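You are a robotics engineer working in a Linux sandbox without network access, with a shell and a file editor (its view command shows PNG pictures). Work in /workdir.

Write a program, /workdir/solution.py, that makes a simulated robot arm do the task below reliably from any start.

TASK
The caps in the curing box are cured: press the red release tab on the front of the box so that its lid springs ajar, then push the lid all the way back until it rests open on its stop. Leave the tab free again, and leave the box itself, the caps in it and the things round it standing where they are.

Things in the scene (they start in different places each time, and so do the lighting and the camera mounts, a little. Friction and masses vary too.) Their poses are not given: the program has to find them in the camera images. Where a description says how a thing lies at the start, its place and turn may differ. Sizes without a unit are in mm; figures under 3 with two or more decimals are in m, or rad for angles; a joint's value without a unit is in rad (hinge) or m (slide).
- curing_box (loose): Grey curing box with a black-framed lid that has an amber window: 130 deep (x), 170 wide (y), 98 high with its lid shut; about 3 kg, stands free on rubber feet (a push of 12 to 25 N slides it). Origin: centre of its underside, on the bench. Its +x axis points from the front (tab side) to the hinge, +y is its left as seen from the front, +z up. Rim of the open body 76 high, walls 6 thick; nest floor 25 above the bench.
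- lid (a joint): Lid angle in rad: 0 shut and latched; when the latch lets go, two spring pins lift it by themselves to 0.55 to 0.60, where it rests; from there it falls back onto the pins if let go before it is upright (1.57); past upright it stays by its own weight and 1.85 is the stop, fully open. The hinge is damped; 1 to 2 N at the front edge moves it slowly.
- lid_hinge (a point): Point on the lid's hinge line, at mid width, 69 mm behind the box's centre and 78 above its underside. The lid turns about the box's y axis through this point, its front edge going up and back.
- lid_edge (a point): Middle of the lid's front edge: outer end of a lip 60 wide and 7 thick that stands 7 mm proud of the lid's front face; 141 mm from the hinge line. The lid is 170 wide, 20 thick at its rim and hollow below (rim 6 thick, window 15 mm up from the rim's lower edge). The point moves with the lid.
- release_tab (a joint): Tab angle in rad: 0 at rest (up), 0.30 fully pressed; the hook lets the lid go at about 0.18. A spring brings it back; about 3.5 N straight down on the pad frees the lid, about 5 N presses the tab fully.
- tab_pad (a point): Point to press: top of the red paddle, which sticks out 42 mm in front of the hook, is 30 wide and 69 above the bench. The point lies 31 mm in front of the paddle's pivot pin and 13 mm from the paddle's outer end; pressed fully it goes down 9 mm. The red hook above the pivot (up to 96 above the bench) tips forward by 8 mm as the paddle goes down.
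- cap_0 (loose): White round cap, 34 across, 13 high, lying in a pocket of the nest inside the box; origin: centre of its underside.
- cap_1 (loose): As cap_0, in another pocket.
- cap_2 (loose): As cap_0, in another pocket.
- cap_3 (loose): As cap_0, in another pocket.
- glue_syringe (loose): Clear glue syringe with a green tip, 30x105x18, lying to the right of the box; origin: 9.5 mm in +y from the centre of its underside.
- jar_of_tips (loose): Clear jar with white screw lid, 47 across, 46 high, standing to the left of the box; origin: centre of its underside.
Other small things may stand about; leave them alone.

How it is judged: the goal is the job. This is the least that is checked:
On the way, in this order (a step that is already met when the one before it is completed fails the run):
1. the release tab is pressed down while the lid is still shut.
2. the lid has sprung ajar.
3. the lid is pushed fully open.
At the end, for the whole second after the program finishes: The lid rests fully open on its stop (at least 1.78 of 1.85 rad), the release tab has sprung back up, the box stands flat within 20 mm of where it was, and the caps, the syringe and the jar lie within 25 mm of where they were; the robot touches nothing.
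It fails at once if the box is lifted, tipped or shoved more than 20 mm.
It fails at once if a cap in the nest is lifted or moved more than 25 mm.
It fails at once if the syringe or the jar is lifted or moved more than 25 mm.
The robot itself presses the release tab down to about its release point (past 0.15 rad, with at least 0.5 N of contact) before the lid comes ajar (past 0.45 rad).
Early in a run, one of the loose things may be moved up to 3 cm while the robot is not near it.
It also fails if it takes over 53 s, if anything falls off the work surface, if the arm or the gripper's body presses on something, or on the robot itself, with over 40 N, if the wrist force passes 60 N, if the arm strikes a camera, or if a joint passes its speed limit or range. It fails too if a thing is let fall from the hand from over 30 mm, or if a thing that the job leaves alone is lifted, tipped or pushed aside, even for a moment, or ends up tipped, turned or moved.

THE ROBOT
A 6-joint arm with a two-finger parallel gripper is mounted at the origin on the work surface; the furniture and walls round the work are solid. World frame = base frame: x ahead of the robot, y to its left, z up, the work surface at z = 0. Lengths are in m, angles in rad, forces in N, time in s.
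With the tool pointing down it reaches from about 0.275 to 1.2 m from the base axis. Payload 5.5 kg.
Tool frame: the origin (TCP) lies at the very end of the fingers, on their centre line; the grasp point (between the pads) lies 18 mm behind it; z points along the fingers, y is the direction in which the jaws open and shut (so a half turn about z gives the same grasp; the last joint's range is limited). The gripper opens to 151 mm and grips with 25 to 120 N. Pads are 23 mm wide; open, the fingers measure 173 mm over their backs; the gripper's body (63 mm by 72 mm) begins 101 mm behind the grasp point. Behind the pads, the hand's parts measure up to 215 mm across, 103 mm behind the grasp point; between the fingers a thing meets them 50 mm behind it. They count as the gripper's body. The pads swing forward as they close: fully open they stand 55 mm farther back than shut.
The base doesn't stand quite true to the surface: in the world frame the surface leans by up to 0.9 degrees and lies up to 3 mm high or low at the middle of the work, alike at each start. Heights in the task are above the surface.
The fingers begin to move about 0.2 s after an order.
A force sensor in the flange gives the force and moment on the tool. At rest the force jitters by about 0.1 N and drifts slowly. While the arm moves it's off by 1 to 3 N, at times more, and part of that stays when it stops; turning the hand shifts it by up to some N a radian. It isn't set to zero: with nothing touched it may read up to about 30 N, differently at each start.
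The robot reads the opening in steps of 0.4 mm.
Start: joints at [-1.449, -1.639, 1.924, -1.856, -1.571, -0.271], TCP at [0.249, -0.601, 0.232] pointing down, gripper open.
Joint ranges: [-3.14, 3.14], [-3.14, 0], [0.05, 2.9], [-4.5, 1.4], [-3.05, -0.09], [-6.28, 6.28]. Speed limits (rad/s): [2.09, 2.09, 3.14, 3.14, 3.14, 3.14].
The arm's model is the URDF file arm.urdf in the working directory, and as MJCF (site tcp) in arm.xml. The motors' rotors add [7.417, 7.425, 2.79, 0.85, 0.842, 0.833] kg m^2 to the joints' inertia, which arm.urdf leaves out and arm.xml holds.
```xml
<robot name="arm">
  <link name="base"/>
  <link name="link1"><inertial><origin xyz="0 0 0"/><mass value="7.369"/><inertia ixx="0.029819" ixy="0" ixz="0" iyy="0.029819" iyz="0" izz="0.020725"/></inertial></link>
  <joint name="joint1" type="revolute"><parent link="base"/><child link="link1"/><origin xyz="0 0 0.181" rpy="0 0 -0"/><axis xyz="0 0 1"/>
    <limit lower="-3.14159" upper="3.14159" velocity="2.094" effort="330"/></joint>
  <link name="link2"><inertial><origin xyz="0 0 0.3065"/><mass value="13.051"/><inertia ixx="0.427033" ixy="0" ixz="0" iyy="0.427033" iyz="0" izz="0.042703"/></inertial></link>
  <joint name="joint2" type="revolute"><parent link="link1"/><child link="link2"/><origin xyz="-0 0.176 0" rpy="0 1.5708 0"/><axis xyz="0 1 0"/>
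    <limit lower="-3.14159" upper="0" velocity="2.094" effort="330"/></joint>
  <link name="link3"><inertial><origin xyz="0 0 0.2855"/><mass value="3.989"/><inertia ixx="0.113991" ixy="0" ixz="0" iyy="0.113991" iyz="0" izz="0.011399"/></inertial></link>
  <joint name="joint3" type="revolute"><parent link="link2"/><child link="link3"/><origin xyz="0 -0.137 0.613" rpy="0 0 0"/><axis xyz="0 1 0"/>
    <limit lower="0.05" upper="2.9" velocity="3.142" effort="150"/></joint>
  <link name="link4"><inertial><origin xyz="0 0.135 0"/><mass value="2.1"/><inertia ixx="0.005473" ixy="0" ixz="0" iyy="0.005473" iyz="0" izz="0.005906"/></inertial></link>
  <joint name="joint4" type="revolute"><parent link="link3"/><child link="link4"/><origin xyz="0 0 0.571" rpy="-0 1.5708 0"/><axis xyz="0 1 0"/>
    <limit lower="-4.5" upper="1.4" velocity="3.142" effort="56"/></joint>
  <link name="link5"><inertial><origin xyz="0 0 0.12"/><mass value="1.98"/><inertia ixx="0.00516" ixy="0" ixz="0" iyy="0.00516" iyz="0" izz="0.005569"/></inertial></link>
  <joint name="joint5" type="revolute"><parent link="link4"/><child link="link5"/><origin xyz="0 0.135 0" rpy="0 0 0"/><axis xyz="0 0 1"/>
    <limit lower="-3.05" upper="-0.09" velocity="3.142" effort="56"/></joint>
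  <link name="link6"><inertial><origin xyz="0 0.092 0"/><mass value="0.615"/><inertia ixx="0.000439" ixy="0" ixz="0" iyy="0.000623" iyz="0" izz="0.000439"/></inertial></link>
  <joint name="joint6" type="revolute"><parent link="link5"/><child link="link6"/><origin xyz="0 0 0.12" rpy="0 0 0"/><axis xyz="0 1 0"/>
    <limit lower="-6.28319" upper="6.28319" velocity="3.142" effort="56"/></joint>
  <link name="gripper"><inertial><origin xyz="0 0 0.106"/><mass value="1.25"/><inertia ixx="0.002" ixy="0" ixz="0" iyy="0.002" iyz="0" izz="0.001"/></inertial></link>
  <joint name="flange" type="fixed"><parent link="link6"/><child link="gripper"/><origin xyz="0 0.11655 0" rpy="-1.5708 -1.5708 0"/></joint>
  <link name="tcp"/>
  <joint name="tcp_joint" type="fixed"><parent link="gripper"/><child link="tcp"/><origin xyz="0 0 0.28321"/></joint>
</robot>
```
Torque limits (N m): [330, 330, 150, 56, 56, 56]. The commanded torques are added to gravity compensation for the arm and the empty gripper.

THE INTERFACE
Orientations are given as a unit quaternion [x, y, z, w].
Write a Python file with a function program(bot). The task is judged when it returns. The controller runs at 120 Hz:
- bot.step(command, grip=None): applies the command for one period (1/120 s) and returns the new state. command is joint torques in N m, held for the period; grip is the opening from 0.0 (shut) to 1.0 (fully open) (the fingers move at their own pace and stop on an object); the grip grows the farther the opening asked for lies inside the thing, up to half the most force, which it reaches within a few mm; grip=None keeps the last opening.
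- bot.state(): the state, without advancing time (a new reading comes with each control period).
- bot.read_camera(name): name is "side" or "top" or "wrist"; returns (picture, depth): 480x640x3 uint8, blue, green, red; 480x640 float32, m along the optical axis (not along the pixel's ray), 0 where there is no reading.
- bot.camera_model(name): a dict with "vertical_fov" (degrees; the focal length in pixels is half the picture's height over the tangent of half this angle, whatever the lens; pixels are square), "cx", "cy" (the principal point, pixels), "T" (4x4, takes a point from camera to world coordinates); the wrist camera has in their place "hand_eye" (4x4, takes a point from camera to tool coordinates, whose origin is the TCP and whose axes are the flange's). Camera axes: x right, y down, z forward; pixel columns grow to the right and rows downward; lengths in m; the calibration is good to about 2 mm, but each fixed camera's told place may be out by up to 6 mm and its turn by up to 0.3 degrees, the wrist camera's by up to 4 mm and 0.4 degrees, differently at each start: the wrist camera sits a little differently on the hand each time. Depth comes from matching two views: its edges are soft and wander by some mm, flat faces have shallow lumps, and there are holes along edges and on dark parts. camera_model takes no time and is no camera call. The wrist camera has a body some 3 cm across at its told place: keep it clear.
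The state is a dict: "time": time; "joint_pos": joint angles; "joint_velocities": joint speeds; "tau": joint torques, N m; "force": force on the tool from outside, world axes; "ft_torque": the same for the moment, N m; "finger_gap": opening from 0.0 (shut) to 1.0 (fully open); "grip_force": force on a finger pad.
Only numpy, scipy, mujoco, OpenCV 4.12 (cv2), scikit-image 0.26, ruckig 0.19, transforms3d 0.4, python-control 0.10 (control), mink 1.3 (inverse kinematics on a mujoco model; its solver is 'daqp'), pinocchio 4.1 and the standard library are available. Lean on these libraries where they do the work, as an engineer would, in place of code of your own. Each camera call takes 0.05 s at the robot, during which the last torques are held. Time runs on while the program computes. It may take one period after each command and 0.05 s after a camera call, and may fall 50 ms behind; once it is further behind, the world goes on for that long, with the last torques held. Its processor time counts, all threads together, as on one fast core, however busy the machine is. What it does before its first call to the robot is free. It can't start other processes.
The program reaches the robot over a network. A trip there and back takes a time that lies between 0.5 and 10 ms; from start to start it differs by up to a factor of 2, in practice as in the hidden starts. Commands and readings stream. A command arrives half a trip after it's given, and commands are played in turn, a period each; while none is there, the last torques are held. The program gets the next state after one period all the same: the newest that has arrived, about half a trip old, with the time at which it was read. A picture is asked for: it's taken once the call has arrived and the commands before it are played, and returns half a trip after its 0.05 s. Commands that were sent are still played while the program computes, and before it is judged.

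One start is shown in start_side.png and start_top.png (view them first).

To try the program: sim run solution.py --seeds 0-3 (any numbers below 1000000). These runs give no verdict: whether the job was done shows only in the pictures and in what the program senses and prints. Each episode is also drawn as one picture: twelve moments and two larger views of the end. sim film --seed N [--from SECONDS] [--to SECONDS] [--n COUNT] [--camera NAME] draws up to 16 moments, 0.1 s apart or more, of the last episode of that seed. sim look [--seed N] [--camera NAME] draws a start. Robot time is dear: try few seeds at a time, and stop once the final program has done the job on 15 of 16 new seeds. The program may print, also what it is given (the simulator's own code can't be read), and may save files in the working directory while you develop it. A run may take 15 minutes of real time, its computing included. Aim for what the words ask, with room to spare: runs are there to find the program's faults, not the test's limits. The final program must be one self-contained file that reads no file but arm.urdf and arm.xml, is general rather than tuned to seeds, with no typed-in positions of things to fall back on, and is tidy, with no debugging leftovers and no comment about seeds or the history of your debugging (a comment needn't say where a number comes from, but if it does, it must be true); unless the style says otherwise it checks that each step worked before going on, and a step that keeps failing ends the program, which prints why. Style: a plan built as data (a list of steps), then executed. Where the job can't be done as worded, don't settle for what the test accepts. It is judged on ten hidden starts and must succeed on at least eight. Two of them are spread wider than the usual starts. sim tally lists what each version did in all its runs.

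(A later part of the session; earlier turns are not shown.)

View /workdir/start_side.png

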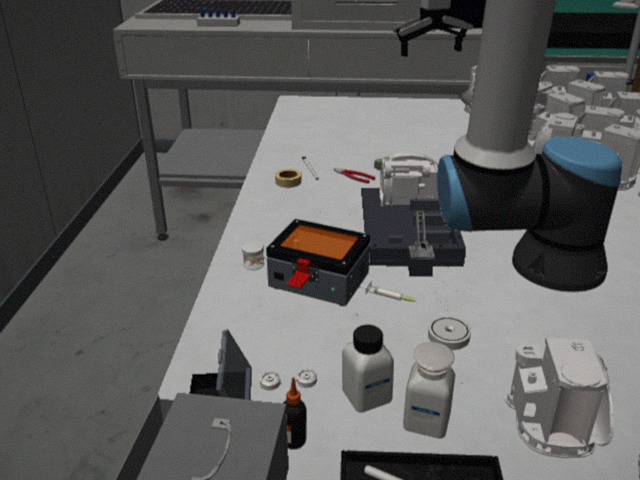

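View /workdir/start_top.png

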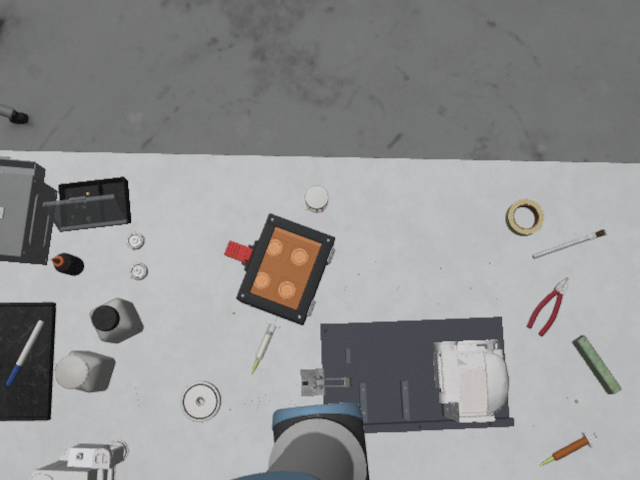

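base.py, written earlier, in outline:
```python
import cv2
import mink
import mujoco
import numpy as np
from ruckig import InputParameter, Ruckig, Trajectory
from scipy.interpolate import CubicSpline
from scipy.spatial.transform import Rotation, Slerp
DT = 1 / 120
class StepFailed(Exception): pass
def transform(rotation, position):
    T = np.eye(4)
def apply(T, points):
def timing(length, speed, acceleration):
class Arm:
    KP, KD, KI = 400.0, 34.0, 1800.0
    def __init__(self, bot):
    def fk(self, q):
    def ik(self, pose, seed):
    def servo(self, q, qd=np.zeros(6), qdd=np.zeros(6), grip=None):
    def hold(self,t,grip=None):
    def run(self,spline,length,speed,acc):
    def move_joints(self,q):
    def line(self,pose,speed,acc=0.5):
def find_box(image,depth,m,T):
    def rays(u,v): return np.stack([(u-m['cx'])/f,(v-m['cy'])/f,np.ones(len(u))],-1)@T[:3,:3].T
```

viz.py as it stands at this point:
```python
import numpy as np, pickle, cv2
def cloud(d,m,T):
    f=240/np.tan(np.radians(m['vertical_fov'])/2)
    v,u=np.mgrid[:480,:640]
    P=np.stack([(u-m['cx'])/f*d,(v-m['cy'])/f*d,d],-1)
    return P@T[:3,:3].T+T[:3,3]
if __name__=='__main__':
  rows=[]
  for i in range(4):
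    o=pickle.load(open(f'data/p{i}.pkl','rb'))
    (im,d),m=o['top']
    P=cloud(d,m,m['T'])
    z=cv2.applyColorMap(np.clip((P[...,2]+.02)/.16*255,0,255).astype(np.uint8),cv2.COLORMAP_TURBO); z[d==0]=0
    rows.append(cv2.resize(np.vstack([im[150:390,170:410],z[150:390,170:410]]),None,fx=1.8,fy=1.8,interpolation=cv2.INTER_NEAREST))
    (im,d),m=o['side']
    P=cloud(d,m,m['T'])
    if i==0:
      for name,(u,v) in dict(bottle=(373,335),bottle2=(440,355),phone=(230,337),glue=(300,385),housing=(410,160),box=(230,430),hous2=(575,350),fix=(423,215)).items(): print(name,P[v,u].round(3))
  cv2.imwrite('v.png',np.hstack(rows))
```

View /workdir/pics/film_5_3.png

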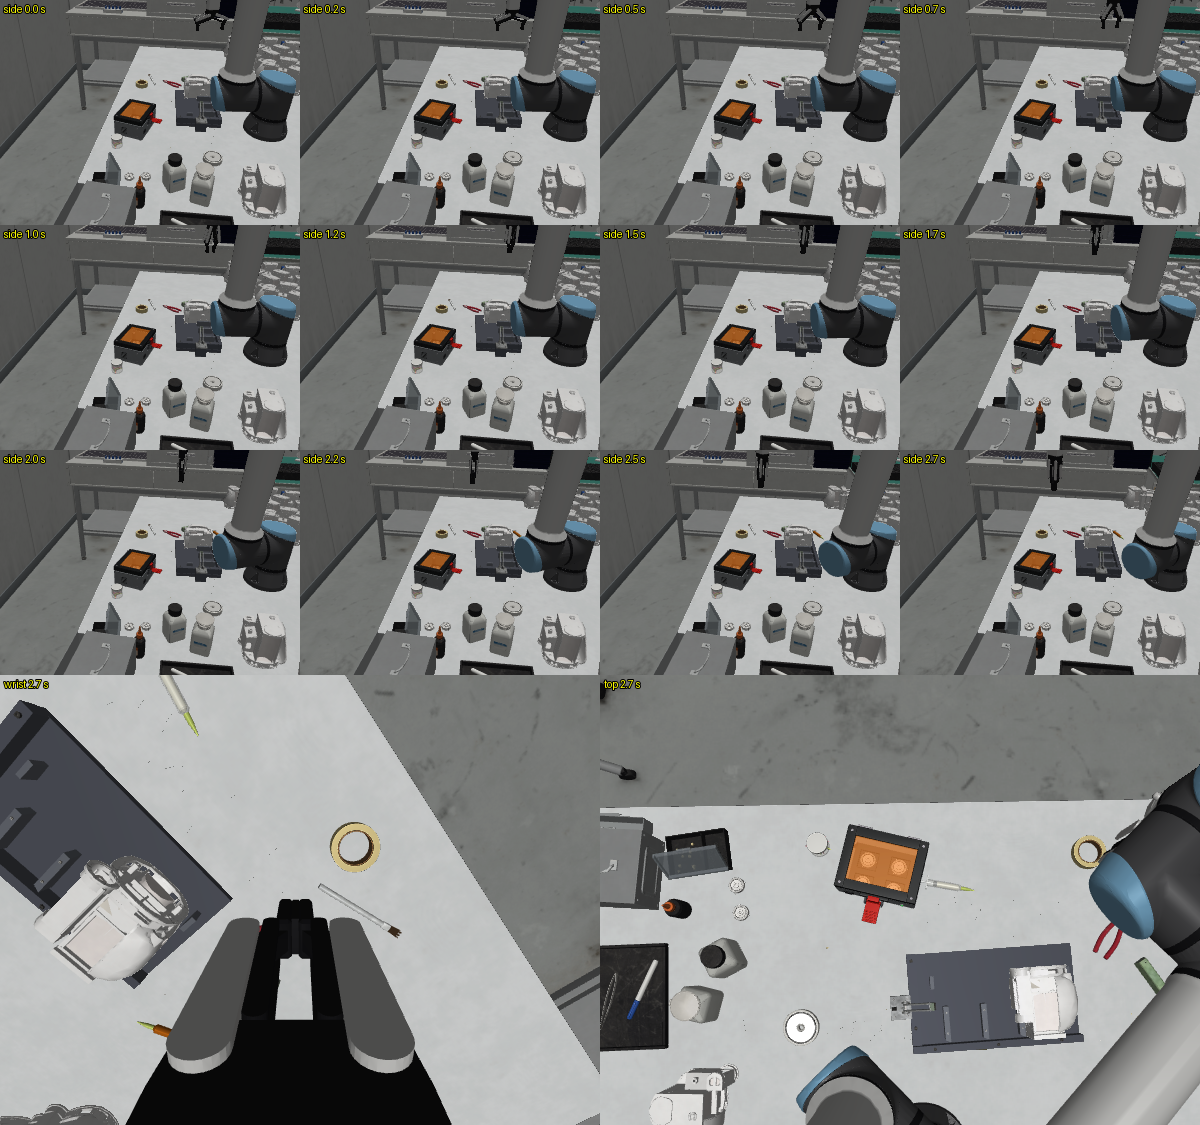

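```bash
cd /workdir; cat > t.py <<'E'
from base import *
np.set_printoptions(precision=3,suppress=True)
class Bot:
    def state(s): return dict(joint_pos=np.array([-1.449, -1.639, 1.924, -1.856, -1.571, -0.271]))
arm=Arm(Bot())
def show(q):
    arm.data.qpos[:]=q; mujoco.mj_forward(arm.model,arm.data); print(q,'elbow',arm.data.xpos[3],'w1',arm.data.xpos[4],'w2',arm.data.xpos[5],'w3',arm.data.xpos[6],'tcp',arm.data.site_xpos[0])
if __name__=='__main__':
  show(arm.q); print(arm.fk(arm.q))
  p=arm.fk(arm.q); p[2,3]=.3; q0=arm.ik(p,arm.q); show(q0)
  B=transform(Rotation.from_euler('z',346,degrees=True).as_matrix(),[.5876,.0717,0])
  look=B@transform(np.diag([-1.,1,-1]),[0.04,0,0.28])
  seed=q0.copy(); seed[0]=-.2; mid=arm.fk(seed); mid[:3,3]=look[:3,3]; seed=arm.ik(mid,seed); seed[5]+=Rotation.from_matrix(mid[:3,:3].T@look[:3,:3]).as_rotvec()[2]
  q1=arm.ik(look,seed)
  for u in np.linspace(0,1,6): show(q0+u*(q1-q0))
E
python3 t.py; sim film --seed 3 --from 1.5 --n 6 --camera top; sim look --camera foo
```

```text
[-1.449 -1.639  1.924 -1.856 -1.571 -0.271] elbow [0.034 0.046 0.793] w1 [ 0.1   -0.498  0.632] w2 [ 0.234 -0.481  0.632] w3 [ 0.249 -0.6    0.632] tcp [ 0.249 -0.601  0.232]
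[[ 0.383 -0.924 -0.     0.249]
 [-0.924 -0.383 -0.    -0.601]
 [ 0.     0.    -1.     0.232]
 [ 0.     0.     0.     1.   ]]
[-1.449 -1.665  1.826 -1.732 -1.571 -0.271] elbow [0.032 0.062 0.791] w1 [ 0.1   -0.498  0.7  ] w2 [ 0.234 -0.481  0.7  ] w3 [ 0.249 -0.6    0.7  ] tcp [ 0.249 -0.601  0.3  ]
[-1.449 -1.665  1.826 -1.732 -1.571 -0.271] elbow [0.032 0.062 0.791] w1 [ 0.1   -0.498  0.7  ] w2 [ 0.234 -0.481  0.7  ] w3 [ 0.249 -0.6    0.7  ] tcp [ 0.249 -0.601  0.3  ]
[-1.195 -1.671  1.838 -1.738 -1.571 -0.833] elbow [0.014 0.071 0.791] w1 [ 0.22  -0.453  0.696] w2 [ 0.346 -0.403  0.696] w3 [ 0.39  -0.515  0.696] tcp [ 0.39  -0.515  0.296]
[-0.942 -1.676  1.85  -1.745 -1.571 -1.394] elbow [-0.006  0.075  0.791] w1 [ 0.324 -0.38   0.692] w2 [ 0.434 -0.3    0.692] w3 [ 0.504 -0.397  0.692] tcp [ 0.504 -0.397  0.292]
[-0.688 -1.682  1.863 -1.751 -1.571 -1.956] elbow [-0.028  0.073  0.79 ] w1 [ 0.406 -0.283  0.688] w2 [ 0.492 -0.179  0.688] w3 [ 0.584 -0.255  0.688] tcp [ 0.584 -0.255  0.288]
[-0.435 -1.688  1.875 -1.758 -1.571 -2.517] elbow [-0.049  0.066  0.79 ] w1 [ 0.46  -0.171  0.684] w2 [ 0.517 -0.048  0.684] w3 [ 0.626 -0.099  0.684] tcp [ 0.626 -0.099  0.284]
[-0.181 -1.694  1.887 -1.764 -1.571 -3.079] elbow [-0.067  0.052  0.789] w1 [ 0.484 -0.049  0.68 ] w2 [0.508 0.084 0.68 ] w3 [0.626 0.062 0.68 ] tcp [0.626 0.062 0.28 ]
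picture: /workdir/pics/part_0_3.png
refused: cameras: side, top, wrist
```

```bash
cd /workdir; cat > t2.py <<'E'
from t import *
for s in (0,-np.pi):
  for q5 in (-.7,-2.4):
    for q6 in (0,1.57):
      q=np.array([-1.9,-1.45,1.7,s-.25,q5,q6]); show(q); print('  z',arm.fk(q)[:3,2],'x',arm.fk(q)[:3,0])
E
python3 t2.py
```

```text
[-1.9  -1.45  1.7  -0.25 -0.7   0.  ] elbow [ 0.013 -0.083  0.79 ] w1 [-0.166 -0.606  0.648] w2 [-0.038 -0.65   0.648] w3 [-0.038 -0.65   0.528] tcp [ 0.335 -0.505  0.528]
  z [0.932 0.362 0.   ] x [ 0.  0. -1.]
[-1.9  -1.45  1.7  -0.25 -0.7   1.57] elbow [ 0.013 -0.083  0.79 ] w1 [-0.166 -0.606  0.648] w2 [-0.038 -0.65   0.648] w3 [-0.038 -0.65   0.528] tcp [ 0.335 -0.505  0.528]
  z [0.932 0.362 0.   ] x [-0.362  0.932 -0.001]
[-1.9  -1.45  1.7  -0.25 -2.4   0.  ] elbow [ 0.013 -0.083  0.79 ] w1 [-0.166 -0.606  0.648] w2 [-0.038 -0.65   0.648] w3 [-0.038 -0.65   0.528] tcp [-0.23  -0.299  0.528]
  z [-0.479  0.878  0.   ] x [ 0.  0. -1.]
[-1.9  -1.45  1.7  -0.25 -2.4   1.57] elbow [ 0.013 -0.083  0.79 ] w1 [-0.166 -0.606  0.648] w2 [-0.038 -0.65   0.648] w3 [-0.038 -0.65   0.528] tcp [-0.23  -0.299  0.528]
  z [-0.479  0.878  0.   ] x [-0.878 -0.479 -0.001]
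[-1.9   -1.45   1.7   -3.392 -0.7    0.   ] elbow [ 0.013 -0.083  0.79 ] w1 [-0.166 -0.606  0.648] w2 [-0.038 -0.65   0.648] w3 [-0.038 -0.65   0.768] tcp [ 0.168 -0.992  0.768]
  z [ 0.515 -0.857 -0.   ] x [ 0. -0.  1.]
[-1.9   -1.45   1.7   -3.392 -0.7    1.57 ] elbow [ 0.013 -0.083  0.79 ] w1 [-0.166 -0.606  0.648] w2 [-0.038 -0.65   0.648] w3 [-0.038 -0.65   0.768] tcp [ 0.168 -0.992  0.768]
  z [ 0.516 -0.857 -0.   ] x [-0.857 -0.516  0.001]
[-1.9   -1.45   1.7   -3.392 -2.4    0.   ] elbow [ 0.013 -0.083  0.79 ] w1 [-0.166 -0.606  0.648] w2 [-0.038 -0.65   0.648] w3 [-0.038 -0.65   0.768] tcp [-0.404 -0.81   0.768]
  z [-0.916 -0.401 -0.   ] x [-0. -0.  1.]
[-1.9   -1.45   1.7   -3.392 -2.4    1.57 ] elbow [ 0.013 -0.083  0.79 ] w1 [-0.166 -0.606  0.648] w2 [-0.038 -0.65   0.648] w3 [-0.038 -0.65   0.768] tcp [-0.404 -0.81   0.768]
  z [-0.916 -0.401 -0.   ] x [-0.401  0.916  0.001]
```

```bash
cd /workdir; cat base.py > probe.py; cat >> probe.py <<'E'
import pickle,os
def program(bot):
    arm=Arm(bot); out={}
    w=bot.camera_model('wrist')
    arm.hold(.05)
    p=arm.fk(arm.q); p[2,3]=0.30; arm.line(p,0.2)
    q=arm.q.copy(); q[0]=-1.9; arm.move_joints(q)
    for k,(q5,q6) in enumerate([(-1.2,0),(-1.2,1.57),(-.7,1.57),(-.7,0)]):
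        arm.move_joints(np.array([-1.9,-1.5,1.75,-.25,q5,q6])); arm.hold(.4)
        im,d=bot.read_camera('wrist'); T=arm.fk(arm.state['joint_pos'])@w['hand_eye']
        out[k]=(im,d,w,T)
        pickle.dump((out,np.array(arm.log)),open('data/hose.pkl','wb'))
E
sim run probe.py --seeds 3; python3 - <<'E'
import pickle,cv2,numpy as np
out,log=pickle.load(open('data/hose.pkl','rb'))
cv2.imwrite('v.png',np.vstack([np.hstack([out[k][0] for k in (0,1)]),np.hstack([out[k][0] for k in (2,3)])]))
import matplotlib
E
```

View /workdir/v.png

```text
seed 3: ran (12.78 s)
  peaks (forces smoothed over 0.04 s; joint_speed as a share of its limit): {'wrist_N': 2.49, 'joint_speed': 0.38}
seed 3 drawn, picture: /workdir/pics/film_6_3.png
1 run
```

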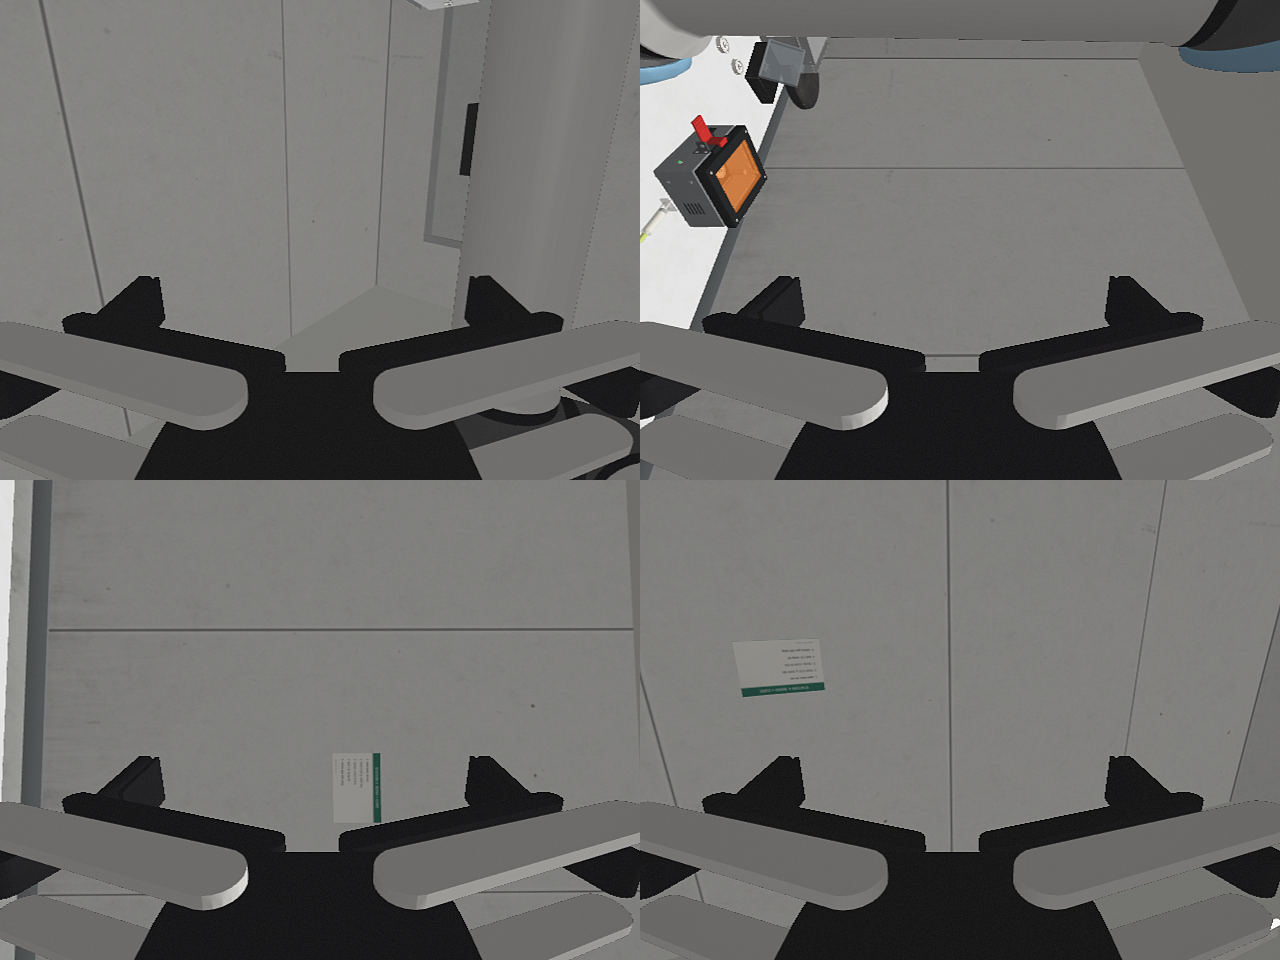

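```bash
cd /workdir; cat base.py > probe.py; cat >> probe.py <<'E'
import pickle,os
def program(bot):
    arm=Arm(bot); out={}
    w=bot.camera_model('wrist')
    arm.hold(.05,0.0)
    p=arm.fk(arm.q); p[2,3]=0.30; arm.line(p,0.2)
    for k,(q5,q6) in enumerate([(-1.2,1.57),(-1.6,1.57),(-2.0,1.57),(-2.4,1.57)]):
        arm.move_joints(np.array([-1.6,-1.25,1.45,-.2,q5,q6])); arm.hold(.3)
        im,d=bot.read_camera('wrist'); T=arm.fk(arm.state['joint_pos'])@w['hand_eye']
        out[k]=(im,d,w,T)
        pickle.dump((out,np.array(arm.log)),open('data/hose2.pkl','wb'))
E
sim run probe.py --seeds 3; python3 - <<'E'
import pickle,cv2,numpy as np
out,log=pickle.load(open('data/hose2.pkl','rb'))
cv2.imwrite('v.png',np.hstack([np.rot90(out[k][0]) for k in sorted(out)[::-1]]))
E
```

View /workdir/v.png

```text
seed 3: ran (9.34 s)
  peaks (forces smoothed over 0.04 s; joint_speed as a share of its limit): {'wrist_N': 0.97, 'joint_speed': 0.35}
seed 3 drawn, picture: /workdir/pics/film_7_3.png
1 run
```

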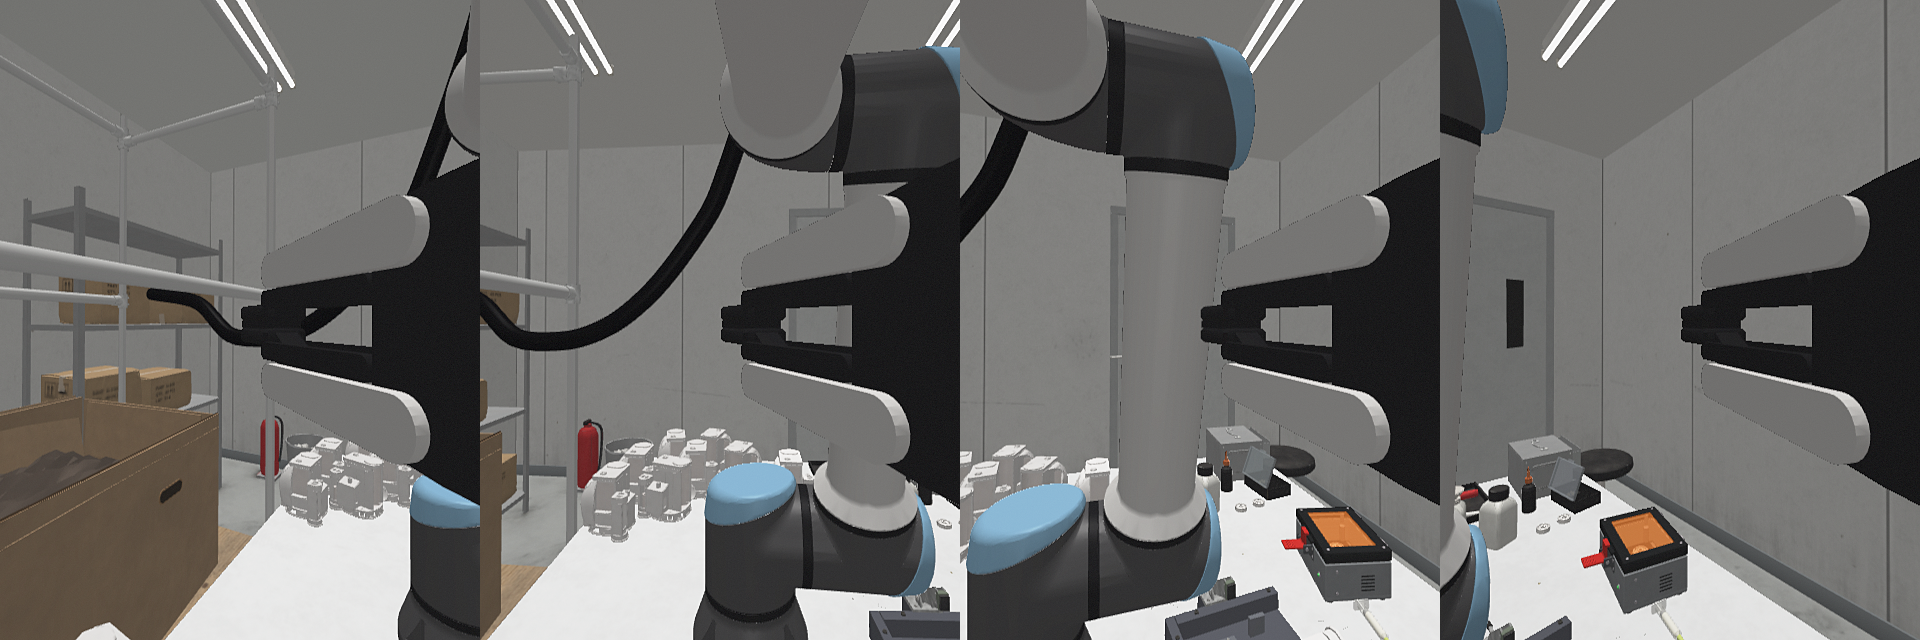

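```bash
cd /workdir; cat > t3.py <<'E'
import pickle,cv2,numpy as np
from viz import cloud
import matplotlib; matplotlib.use('Agg'); import matplotlib.pyplot as plt
np.set_printoptions(precision=3,suppress=True)
out,log=pickle.load(open('data/hose2.pkl','rb'))
fig,ax=plt.subplots(2,3,figsize=(19,12)); ax=ax.ravel()
for k in (1,2,3):
    im,d,w,T=out[k]; P=cloud(d,w,T); ok=(d>0.3)&(P[...,2]>.3)&(abs(P[...,0])<.7)&(abs(P[...,1])<.8)
    c=np.where((im.max(-1)<35)[ok],'r','0.7'); Q=P[ok]
    for a,(i,j) in zip(ax,[(0,1),(0,2),(1,2)]): a.scatter(Q[::3,i],Q[::3,j],c=c[::3],s=1); a.set_aspect('equal'); a.grid(True)
ax[3].plot(log[:,0],log[:,1:7]-log[:,13:19]); ax[3].legend(range(1,7)); ax[4].plot(log[:,0],log[:,25:31]); ax[5].plot(log[:,0],log[:,31:34])
plt.tight_layout(); plt.savefig('v.png',dpi=90)
E
python3 t3.py
```

View /workdir/v.png

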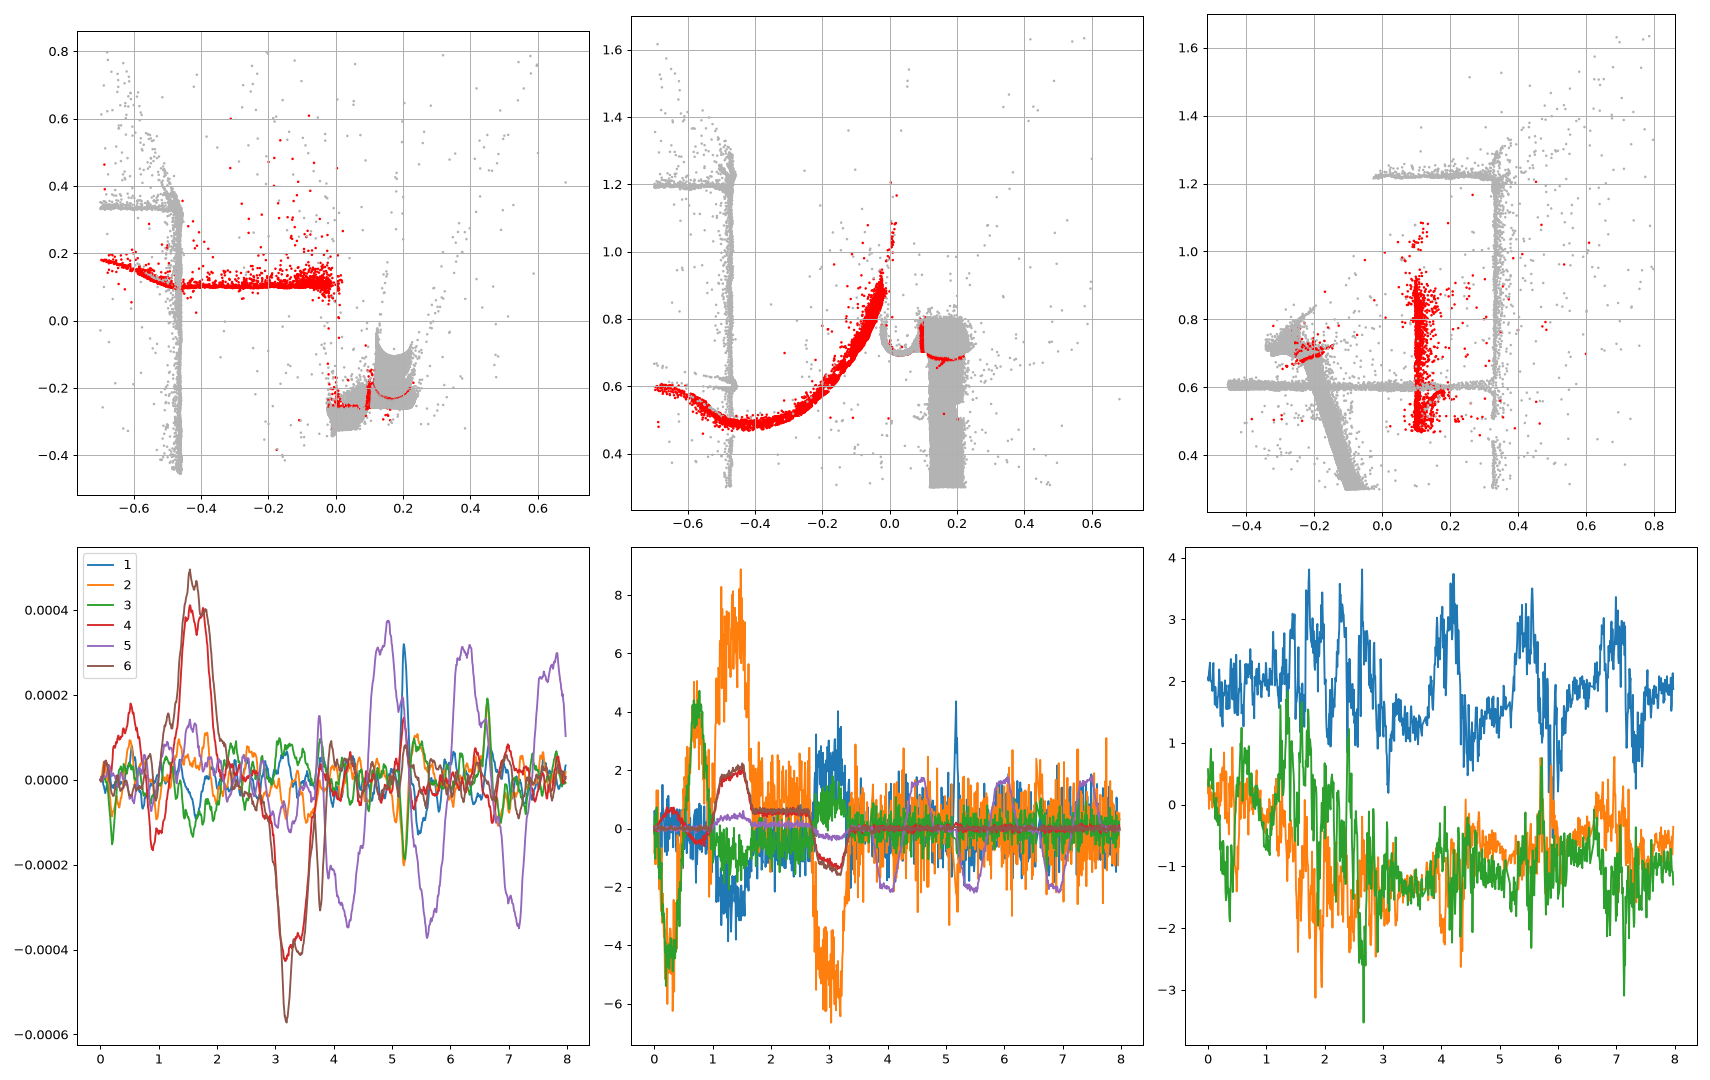

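```bash
cd /workdir; cat > t4.py <<'E'
import pickle
from t import *
from viz import cloud
import matplotlib; matplotlib.use('Agg'); import matplotlib.pyplot as plt
out,log=pickle.load(open('data/hose2.pkl','rb'))
H=[]
for k in (2,3):
    im,d,w,T=out[k]; P=cloud(d,w,T); ok=(d>0.3)&(im.max(-1)<35)&(abs(P[...,1]-.11)<.08)&(P[...,2]>.45)&(P[...,0]>-.35)&(P[...,0]<.1); H.append(P[ok])
H=np.vstack(H)
for z in np.arange(.55,1.1,.05):
    Q=H[abs(H[:,2]-z)<.01]
    if len(Q): print(round(z,2),len(Q),np.percentile(Q[:,0],[5,50,95]),np.percentile(Q[:,1],[10,50]))
fig,ax=plt.subplots(1,3,figsize=(19,9))
for k in out:
    im,d,w,T=out[k]; P=cloud(d,w,w['hand_eye']); ok=(d>0.02)&(d<.27)&(P[...,2]<.01)&(abs(P[...,1])<.08); Q=P[ok]*1000
    print(len(Q))
    ax[0].scatter(Q[:,1],Q[:,2],c=Q[:,0],s=1,vmin=0,vmax=35); ax[1].scatter(Q[:,0],Q[:,2],c=abs(Q[:,1]),s=1)
for a in ax[:2]: a.set_aspect('equal'); a.grid(True)
ax[2].imshow((out[0][0][220:480,180:460,::-1]/255.)**.5,extent=(180,460,480,220))
plt.tight_layout(); plt.savefig('v.png',dpi=90)
E
python3 t4.py
```

View /workdir/v.png

```text
0.55 302 [-0.272 -0.243 -0.218] [0.098 0.101]
0.6 149 [-0.216 -0.187 -0.165] [0.1   0.103]
0.65 148 [-0.166 -0.141 -0.127] [0.098 0.103]
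0.7 182 [-0.127 -0.107 -0.094] [0.099 0.102]
0.75 192 [-0.1   -0.076 -0.061] [0.1   0.103]
0.8 189 [-0.073 -0.055 -0.042] [0.098 0.102]
0.85 274 [-0.054 -0.034 -0.022] [0.099 0.103]
0.9 102 [-0.041 -0.027 -0.021] [0.084 0.099]
0.95 6 [-0.028 -0.022 -0.017] [0.093 0.122]
1.0 7 [-0.004  0.001  0.008] [0.078 0.089]
1.05 13 [0.005 0.009 0.014] [0.104 0.115]
44807
44615
44355
45326
```

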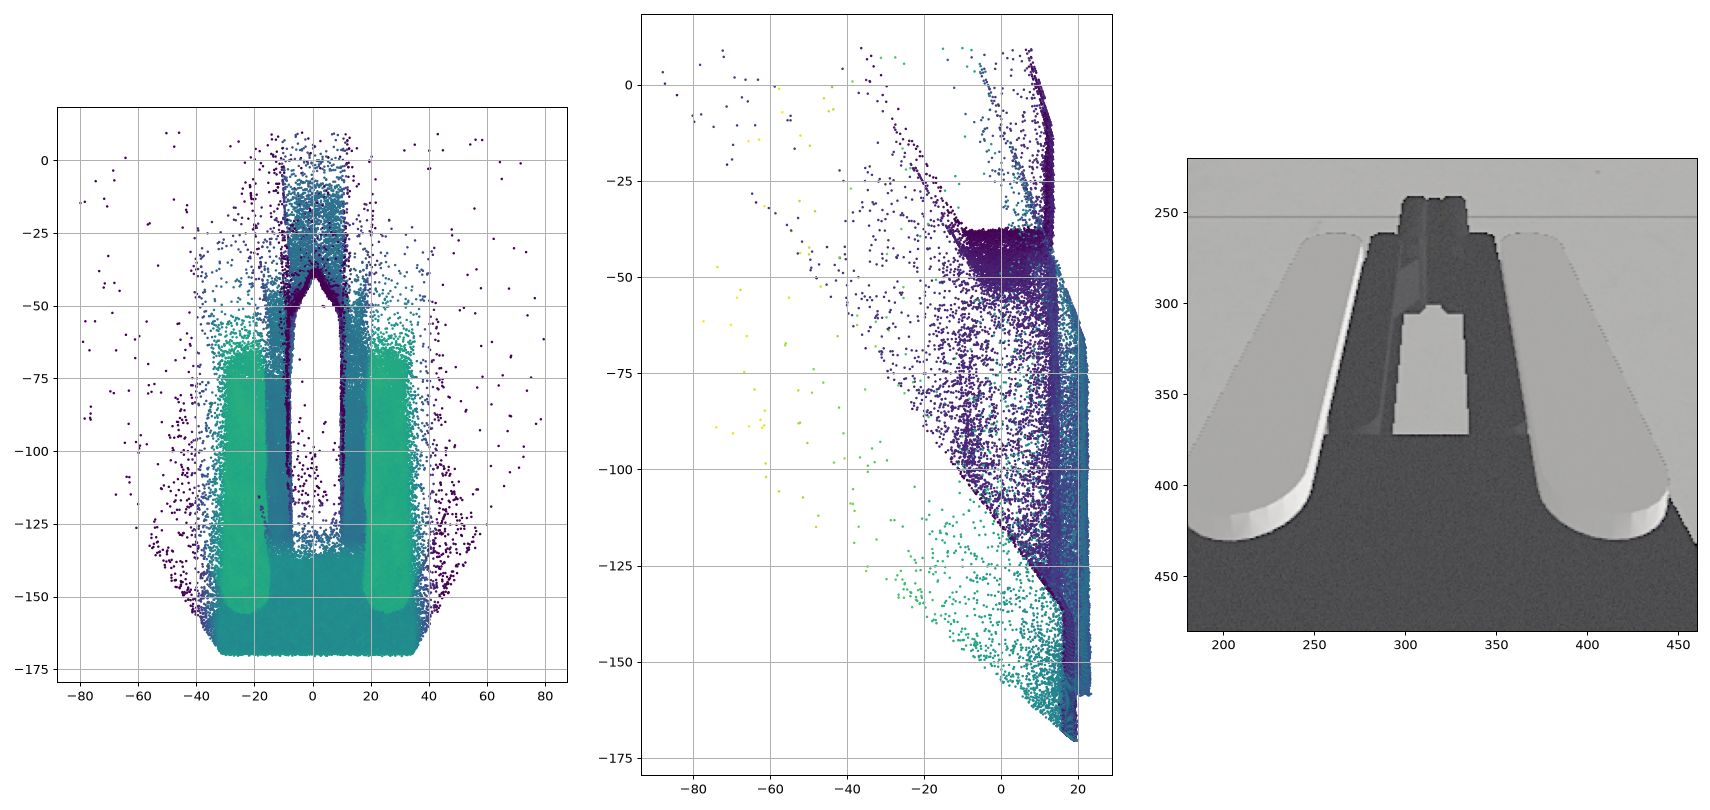

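```bash
cd /workdir; cat > t5.py <<'E'
from t import *
zz=np.linspace(.55,1.05,101)
HOSE=np.c_[np.interp(zz,[.55,.6,.65,.7,.75,.8,.85,.9,1.05],[-.243,-.187,-.143,-.108,-.078,-.056,-.036,-.024,.01]),zz*0+.115,zz]
def seg(a,b):
    t=np.clip((HOSE-a)@(b-a)/((b-a)@(b-a)),0,1); return np.linalg.norm(HOSE-a-t[:,None]*(b-a),axis=1).min()
def clear(q):
    r=np.array([np.cos(q[0]),np.sin(q[0]),0]); l=np.array([-r[1],r[0],0]); e=r*.613*np.cos(q[1])+[0,0,.181-.613*np.sin(q[1])]
    return seg(e+l*.02,e+l*.2)-.016-.07
def q12(w):
    r=np.hypot(w[0][0],w[0][1])
def solve(p,a):
    a=a/np.linalg.norm(a); w=p+.39976*a; r=np.hypot(*w[:2]); q1=np.arctan2(w[1],w[0])-np.arcsin(.174/r)
    l=np.array([-np.sin(q1),np.cos(q1),0]); z5=np.cross(l,a); z5/=np.linalg.norm(z5); w1=w-.12*z5
    rho=w1@[np.cos(q1),np.sin(q1),0]; h=w1[2]-.181; D=np.hypot(rho,h)
    return np.array([q1,-np.arctan2(h,rho)-np.arccos((.613**2+D*D-.571**2)/(2*.613*D))])
if __name__=='__main__':
  print('start',clear(arm.q),[round(clear(np.array([q1,-1.675])),3) for q1 in (-1.2,-1.0,-.9,-.8)])
  for name,p in dict(press=[.42,.1,.07],press2=[.47,.1,.07],lift=[.47,.1,.14],mid=[.53,.1,.2],end=[.42,.1,.2],look=[.55,.1,.28]).items():
    print(name,p); print('  az\\tilt',[20,30,35,40,45,50,55,60])
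    for az in (-100,-90,-75,-60,-30,0,30,60,75,90,100):
        A=np.radians(az); print('  %4d'%az,np.array([1000*clear(solve(np.array(p),np.array([np.sin(t)*np.cos(A),np.sin(t)*np.sin(A),np.cos(t)]))) for t in np.radians([20,30,35,40,45,50,55,60])]).round())
E
python3 t5.py
```

```text
start 0.01273523658227492 [np.float64(-0.016), np.float64(-0.022), np.float64(-0.024), np.float64(-0.028)]
press [0.42, 0.1, 0.07]
  az\tilt [20, 30, 35, 40, 45, 50, 55, 60]
  -100 [ 27.  15.   2. -16. -41. -73. -59. -15.]
   -90 [  8. -19. -38. -65. -77. -41.  -2.  41.]
   -75 [-22. -66. -78. -46. -12.  26.  66. 107.]
   -60 [-49. -66. -33.   2.  39.  77. 116. 157.]
   -30 [-83. -13.  25.  63. 101. 141. 180. 218.]
     0 [-70.   4.  42.  81. 119. 158. 197. 235.]
    30 [-82. -15.  21.  58.  95. 132. 169. 206.]
    60 [-54. -64. -34.  -3.  30.  64.  99. 135.]
    75 [-30. -74. -72. -44. -14.  17.  51.  85.]
    90 [ -4. -37. -58. -81. -64. -35.  -4.  29.]
   100 [ 12. -11. -29. -50. -74. -71. -42. -10.]
press2 [0.47, 0.1, 0.07]
  az\tilt [20, 30, 35, 40, 45, 50, 55, 60]
  -100 [-20. -36. -51. -71. -76. -46. -11.  29.]
   -90 [-40. -70. -81. -57. -28.   5.  42.  81.]
   -75 [-71. -57. -30.   1.  33.  68. 105. 144.]
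   -60 [-74. -18.  13.  47.  82. 118. 155. 193.]
   -30 [-36.  33.  70. 107. 144. 182. 220. 257.]
     0 [-23.  50.  87. 125. 163. 200. 238. 274.]
    30 [-36.  31.  65. 101. 137. 173. 209. 245.]
    60 [-72. -19.   9.  40.  71. 104. 137. 171.]
    75 [-76. -53. -28.  -2.  27.  56.  88. 121.]
    90 [-51. -82. -70. -47. -22.   5.  33.  64.]
   100 [-33. -58. -75. -77. -54. -29.  -3.  26.]
lift [0.47, 0.1, 0.14]
  az\tilt [20, 30, 35, 40, 45, 50, 55, 60]
  -100 [ 12.   0. -10. -24. -43. -68. -74. -40.]
   -90 [ -7. -30. -47. -68. -79. -50. -18.  17.]
   -75 [-35. -75. -72. -45. -15.  17.  52.  88.]
   -60 [-62. -58. -28.   3.  37.  71. 107. 143.]
   -30 [-71.  -4.  32.  68. 104. 141. 178. 214.]
     0 [-58.  13.  50.  87. 125. 162. 199. 235.]
    30 [-72.  -6.  28.  63.  98. 134. 169. 205.]
    60 [-62. -60. -32.  -3.  28.  60.  92. 126.]
    75 [-37. -76. -73. -48. -21.   8.  38.  70.]
    90 [-11. -37. -55. -74. -75. -50. -23.   6.]
   100 [  6. -10. -24. -41. -60. -81. -66. -39.]
mid [0.53, 0.1, 0.2]
  az\tilt [20, 30, 35, 40, 45, 50, 55, 60]
  -100 [-20. -30. -40. -53. -69. -82. -59. -32.]
   -90 [-39. -61. -76. -77. -56. -32.  -4.  26.]
   -75 [-69. -66. -44. -19.   8.  36.  67.  98.]
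   -60 [-76. -27.   1.  30.  60.  92. 124. 157.]
   -30 [-37.  28.  63.  97. 132. 167. 202. 236.]
     0 [-24.  47.  83. 119. 155. 191. 226. 261.]
    30 [-39.  26.  59.  93. 127. 161. 195. 229.]
    60 [-78. -31.  -5.  23.  51.  81. 112. 143.]
    75 [-68. -69. -48. -25.  -1.  25.  53.  82.]
    90 [-40. -62. -77. -77. -59. -37. -14.  12.]
   100 [-21. -35. -46. -59. -75. -79. -59. -37.]
end [0.42, 0.1, 0.2]
  az\tilt [20, 30, 35, 40, 45, 50, 55, 60]
  -100 [ 58.  59.  55.  46.  33.  14. -10. -39.]
   -90 [ 44.  30.  18.   2. -18. -43. -72. -67.]
   -75 [ 21. -10. -30. -54. -82. -60. -27.   8.]
   -60 [ -1. -46. -73. -69. -37.  -4.  30.  66.]
   -30 [-35. -73. -39.  -4.  31.  67. 103. 139.]
     0 [-47. -56. -20.  16.  53.  89. 125. 161.]
    30 [-33. -76. -43.  -8.  26.  61.  97. 131.]
    60 [  2. -43. -69. -74. -45. -13.  19.  52.]
    75 [ 24.  -7. -28. -52. -78. -67. -37.  -5.]
    90 [ 47.  30.  16.  -0. -21. -44. -70. -73.]
   100 [ 62.  54.  46.  33.  18.  -0. -23. -49.]
look [0.55, 0.1, 0.28]
  az\tilt [20, 30, 35, 40, 45, 50, 55, 60]
  -100 [-20. -28. -35. -45. -58. -74. -79. -56.]
   -90 [-38. -58. -71. -84. -67. -47. -24.   2.]
   -75 [-68. -70. -50. -27.  -3.  22.  49.  78.]
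   -60 [-77. -30.  -4.  23.  51.  80. 110. 140.]
   -30 [-37.  27.  60.  93. 127. 160. 193. 226.]
     0 [-24.  46.  81. 117. 152. 187. 221. 254.]
    30 [-39.  24.  56.  89. 123. 156. 188. 221.]
    60 [-80. -35. -11.  15.  42.  70.  99. 128.]
    75 [-65. -75. -56. -35. -13.  11.  36.  62.]
    90 [-36. -54. -67. -81. -75. -56. -36. -13.]
   100 [-17. -26. -34. -44. -56. -70. -85. -66.]
```

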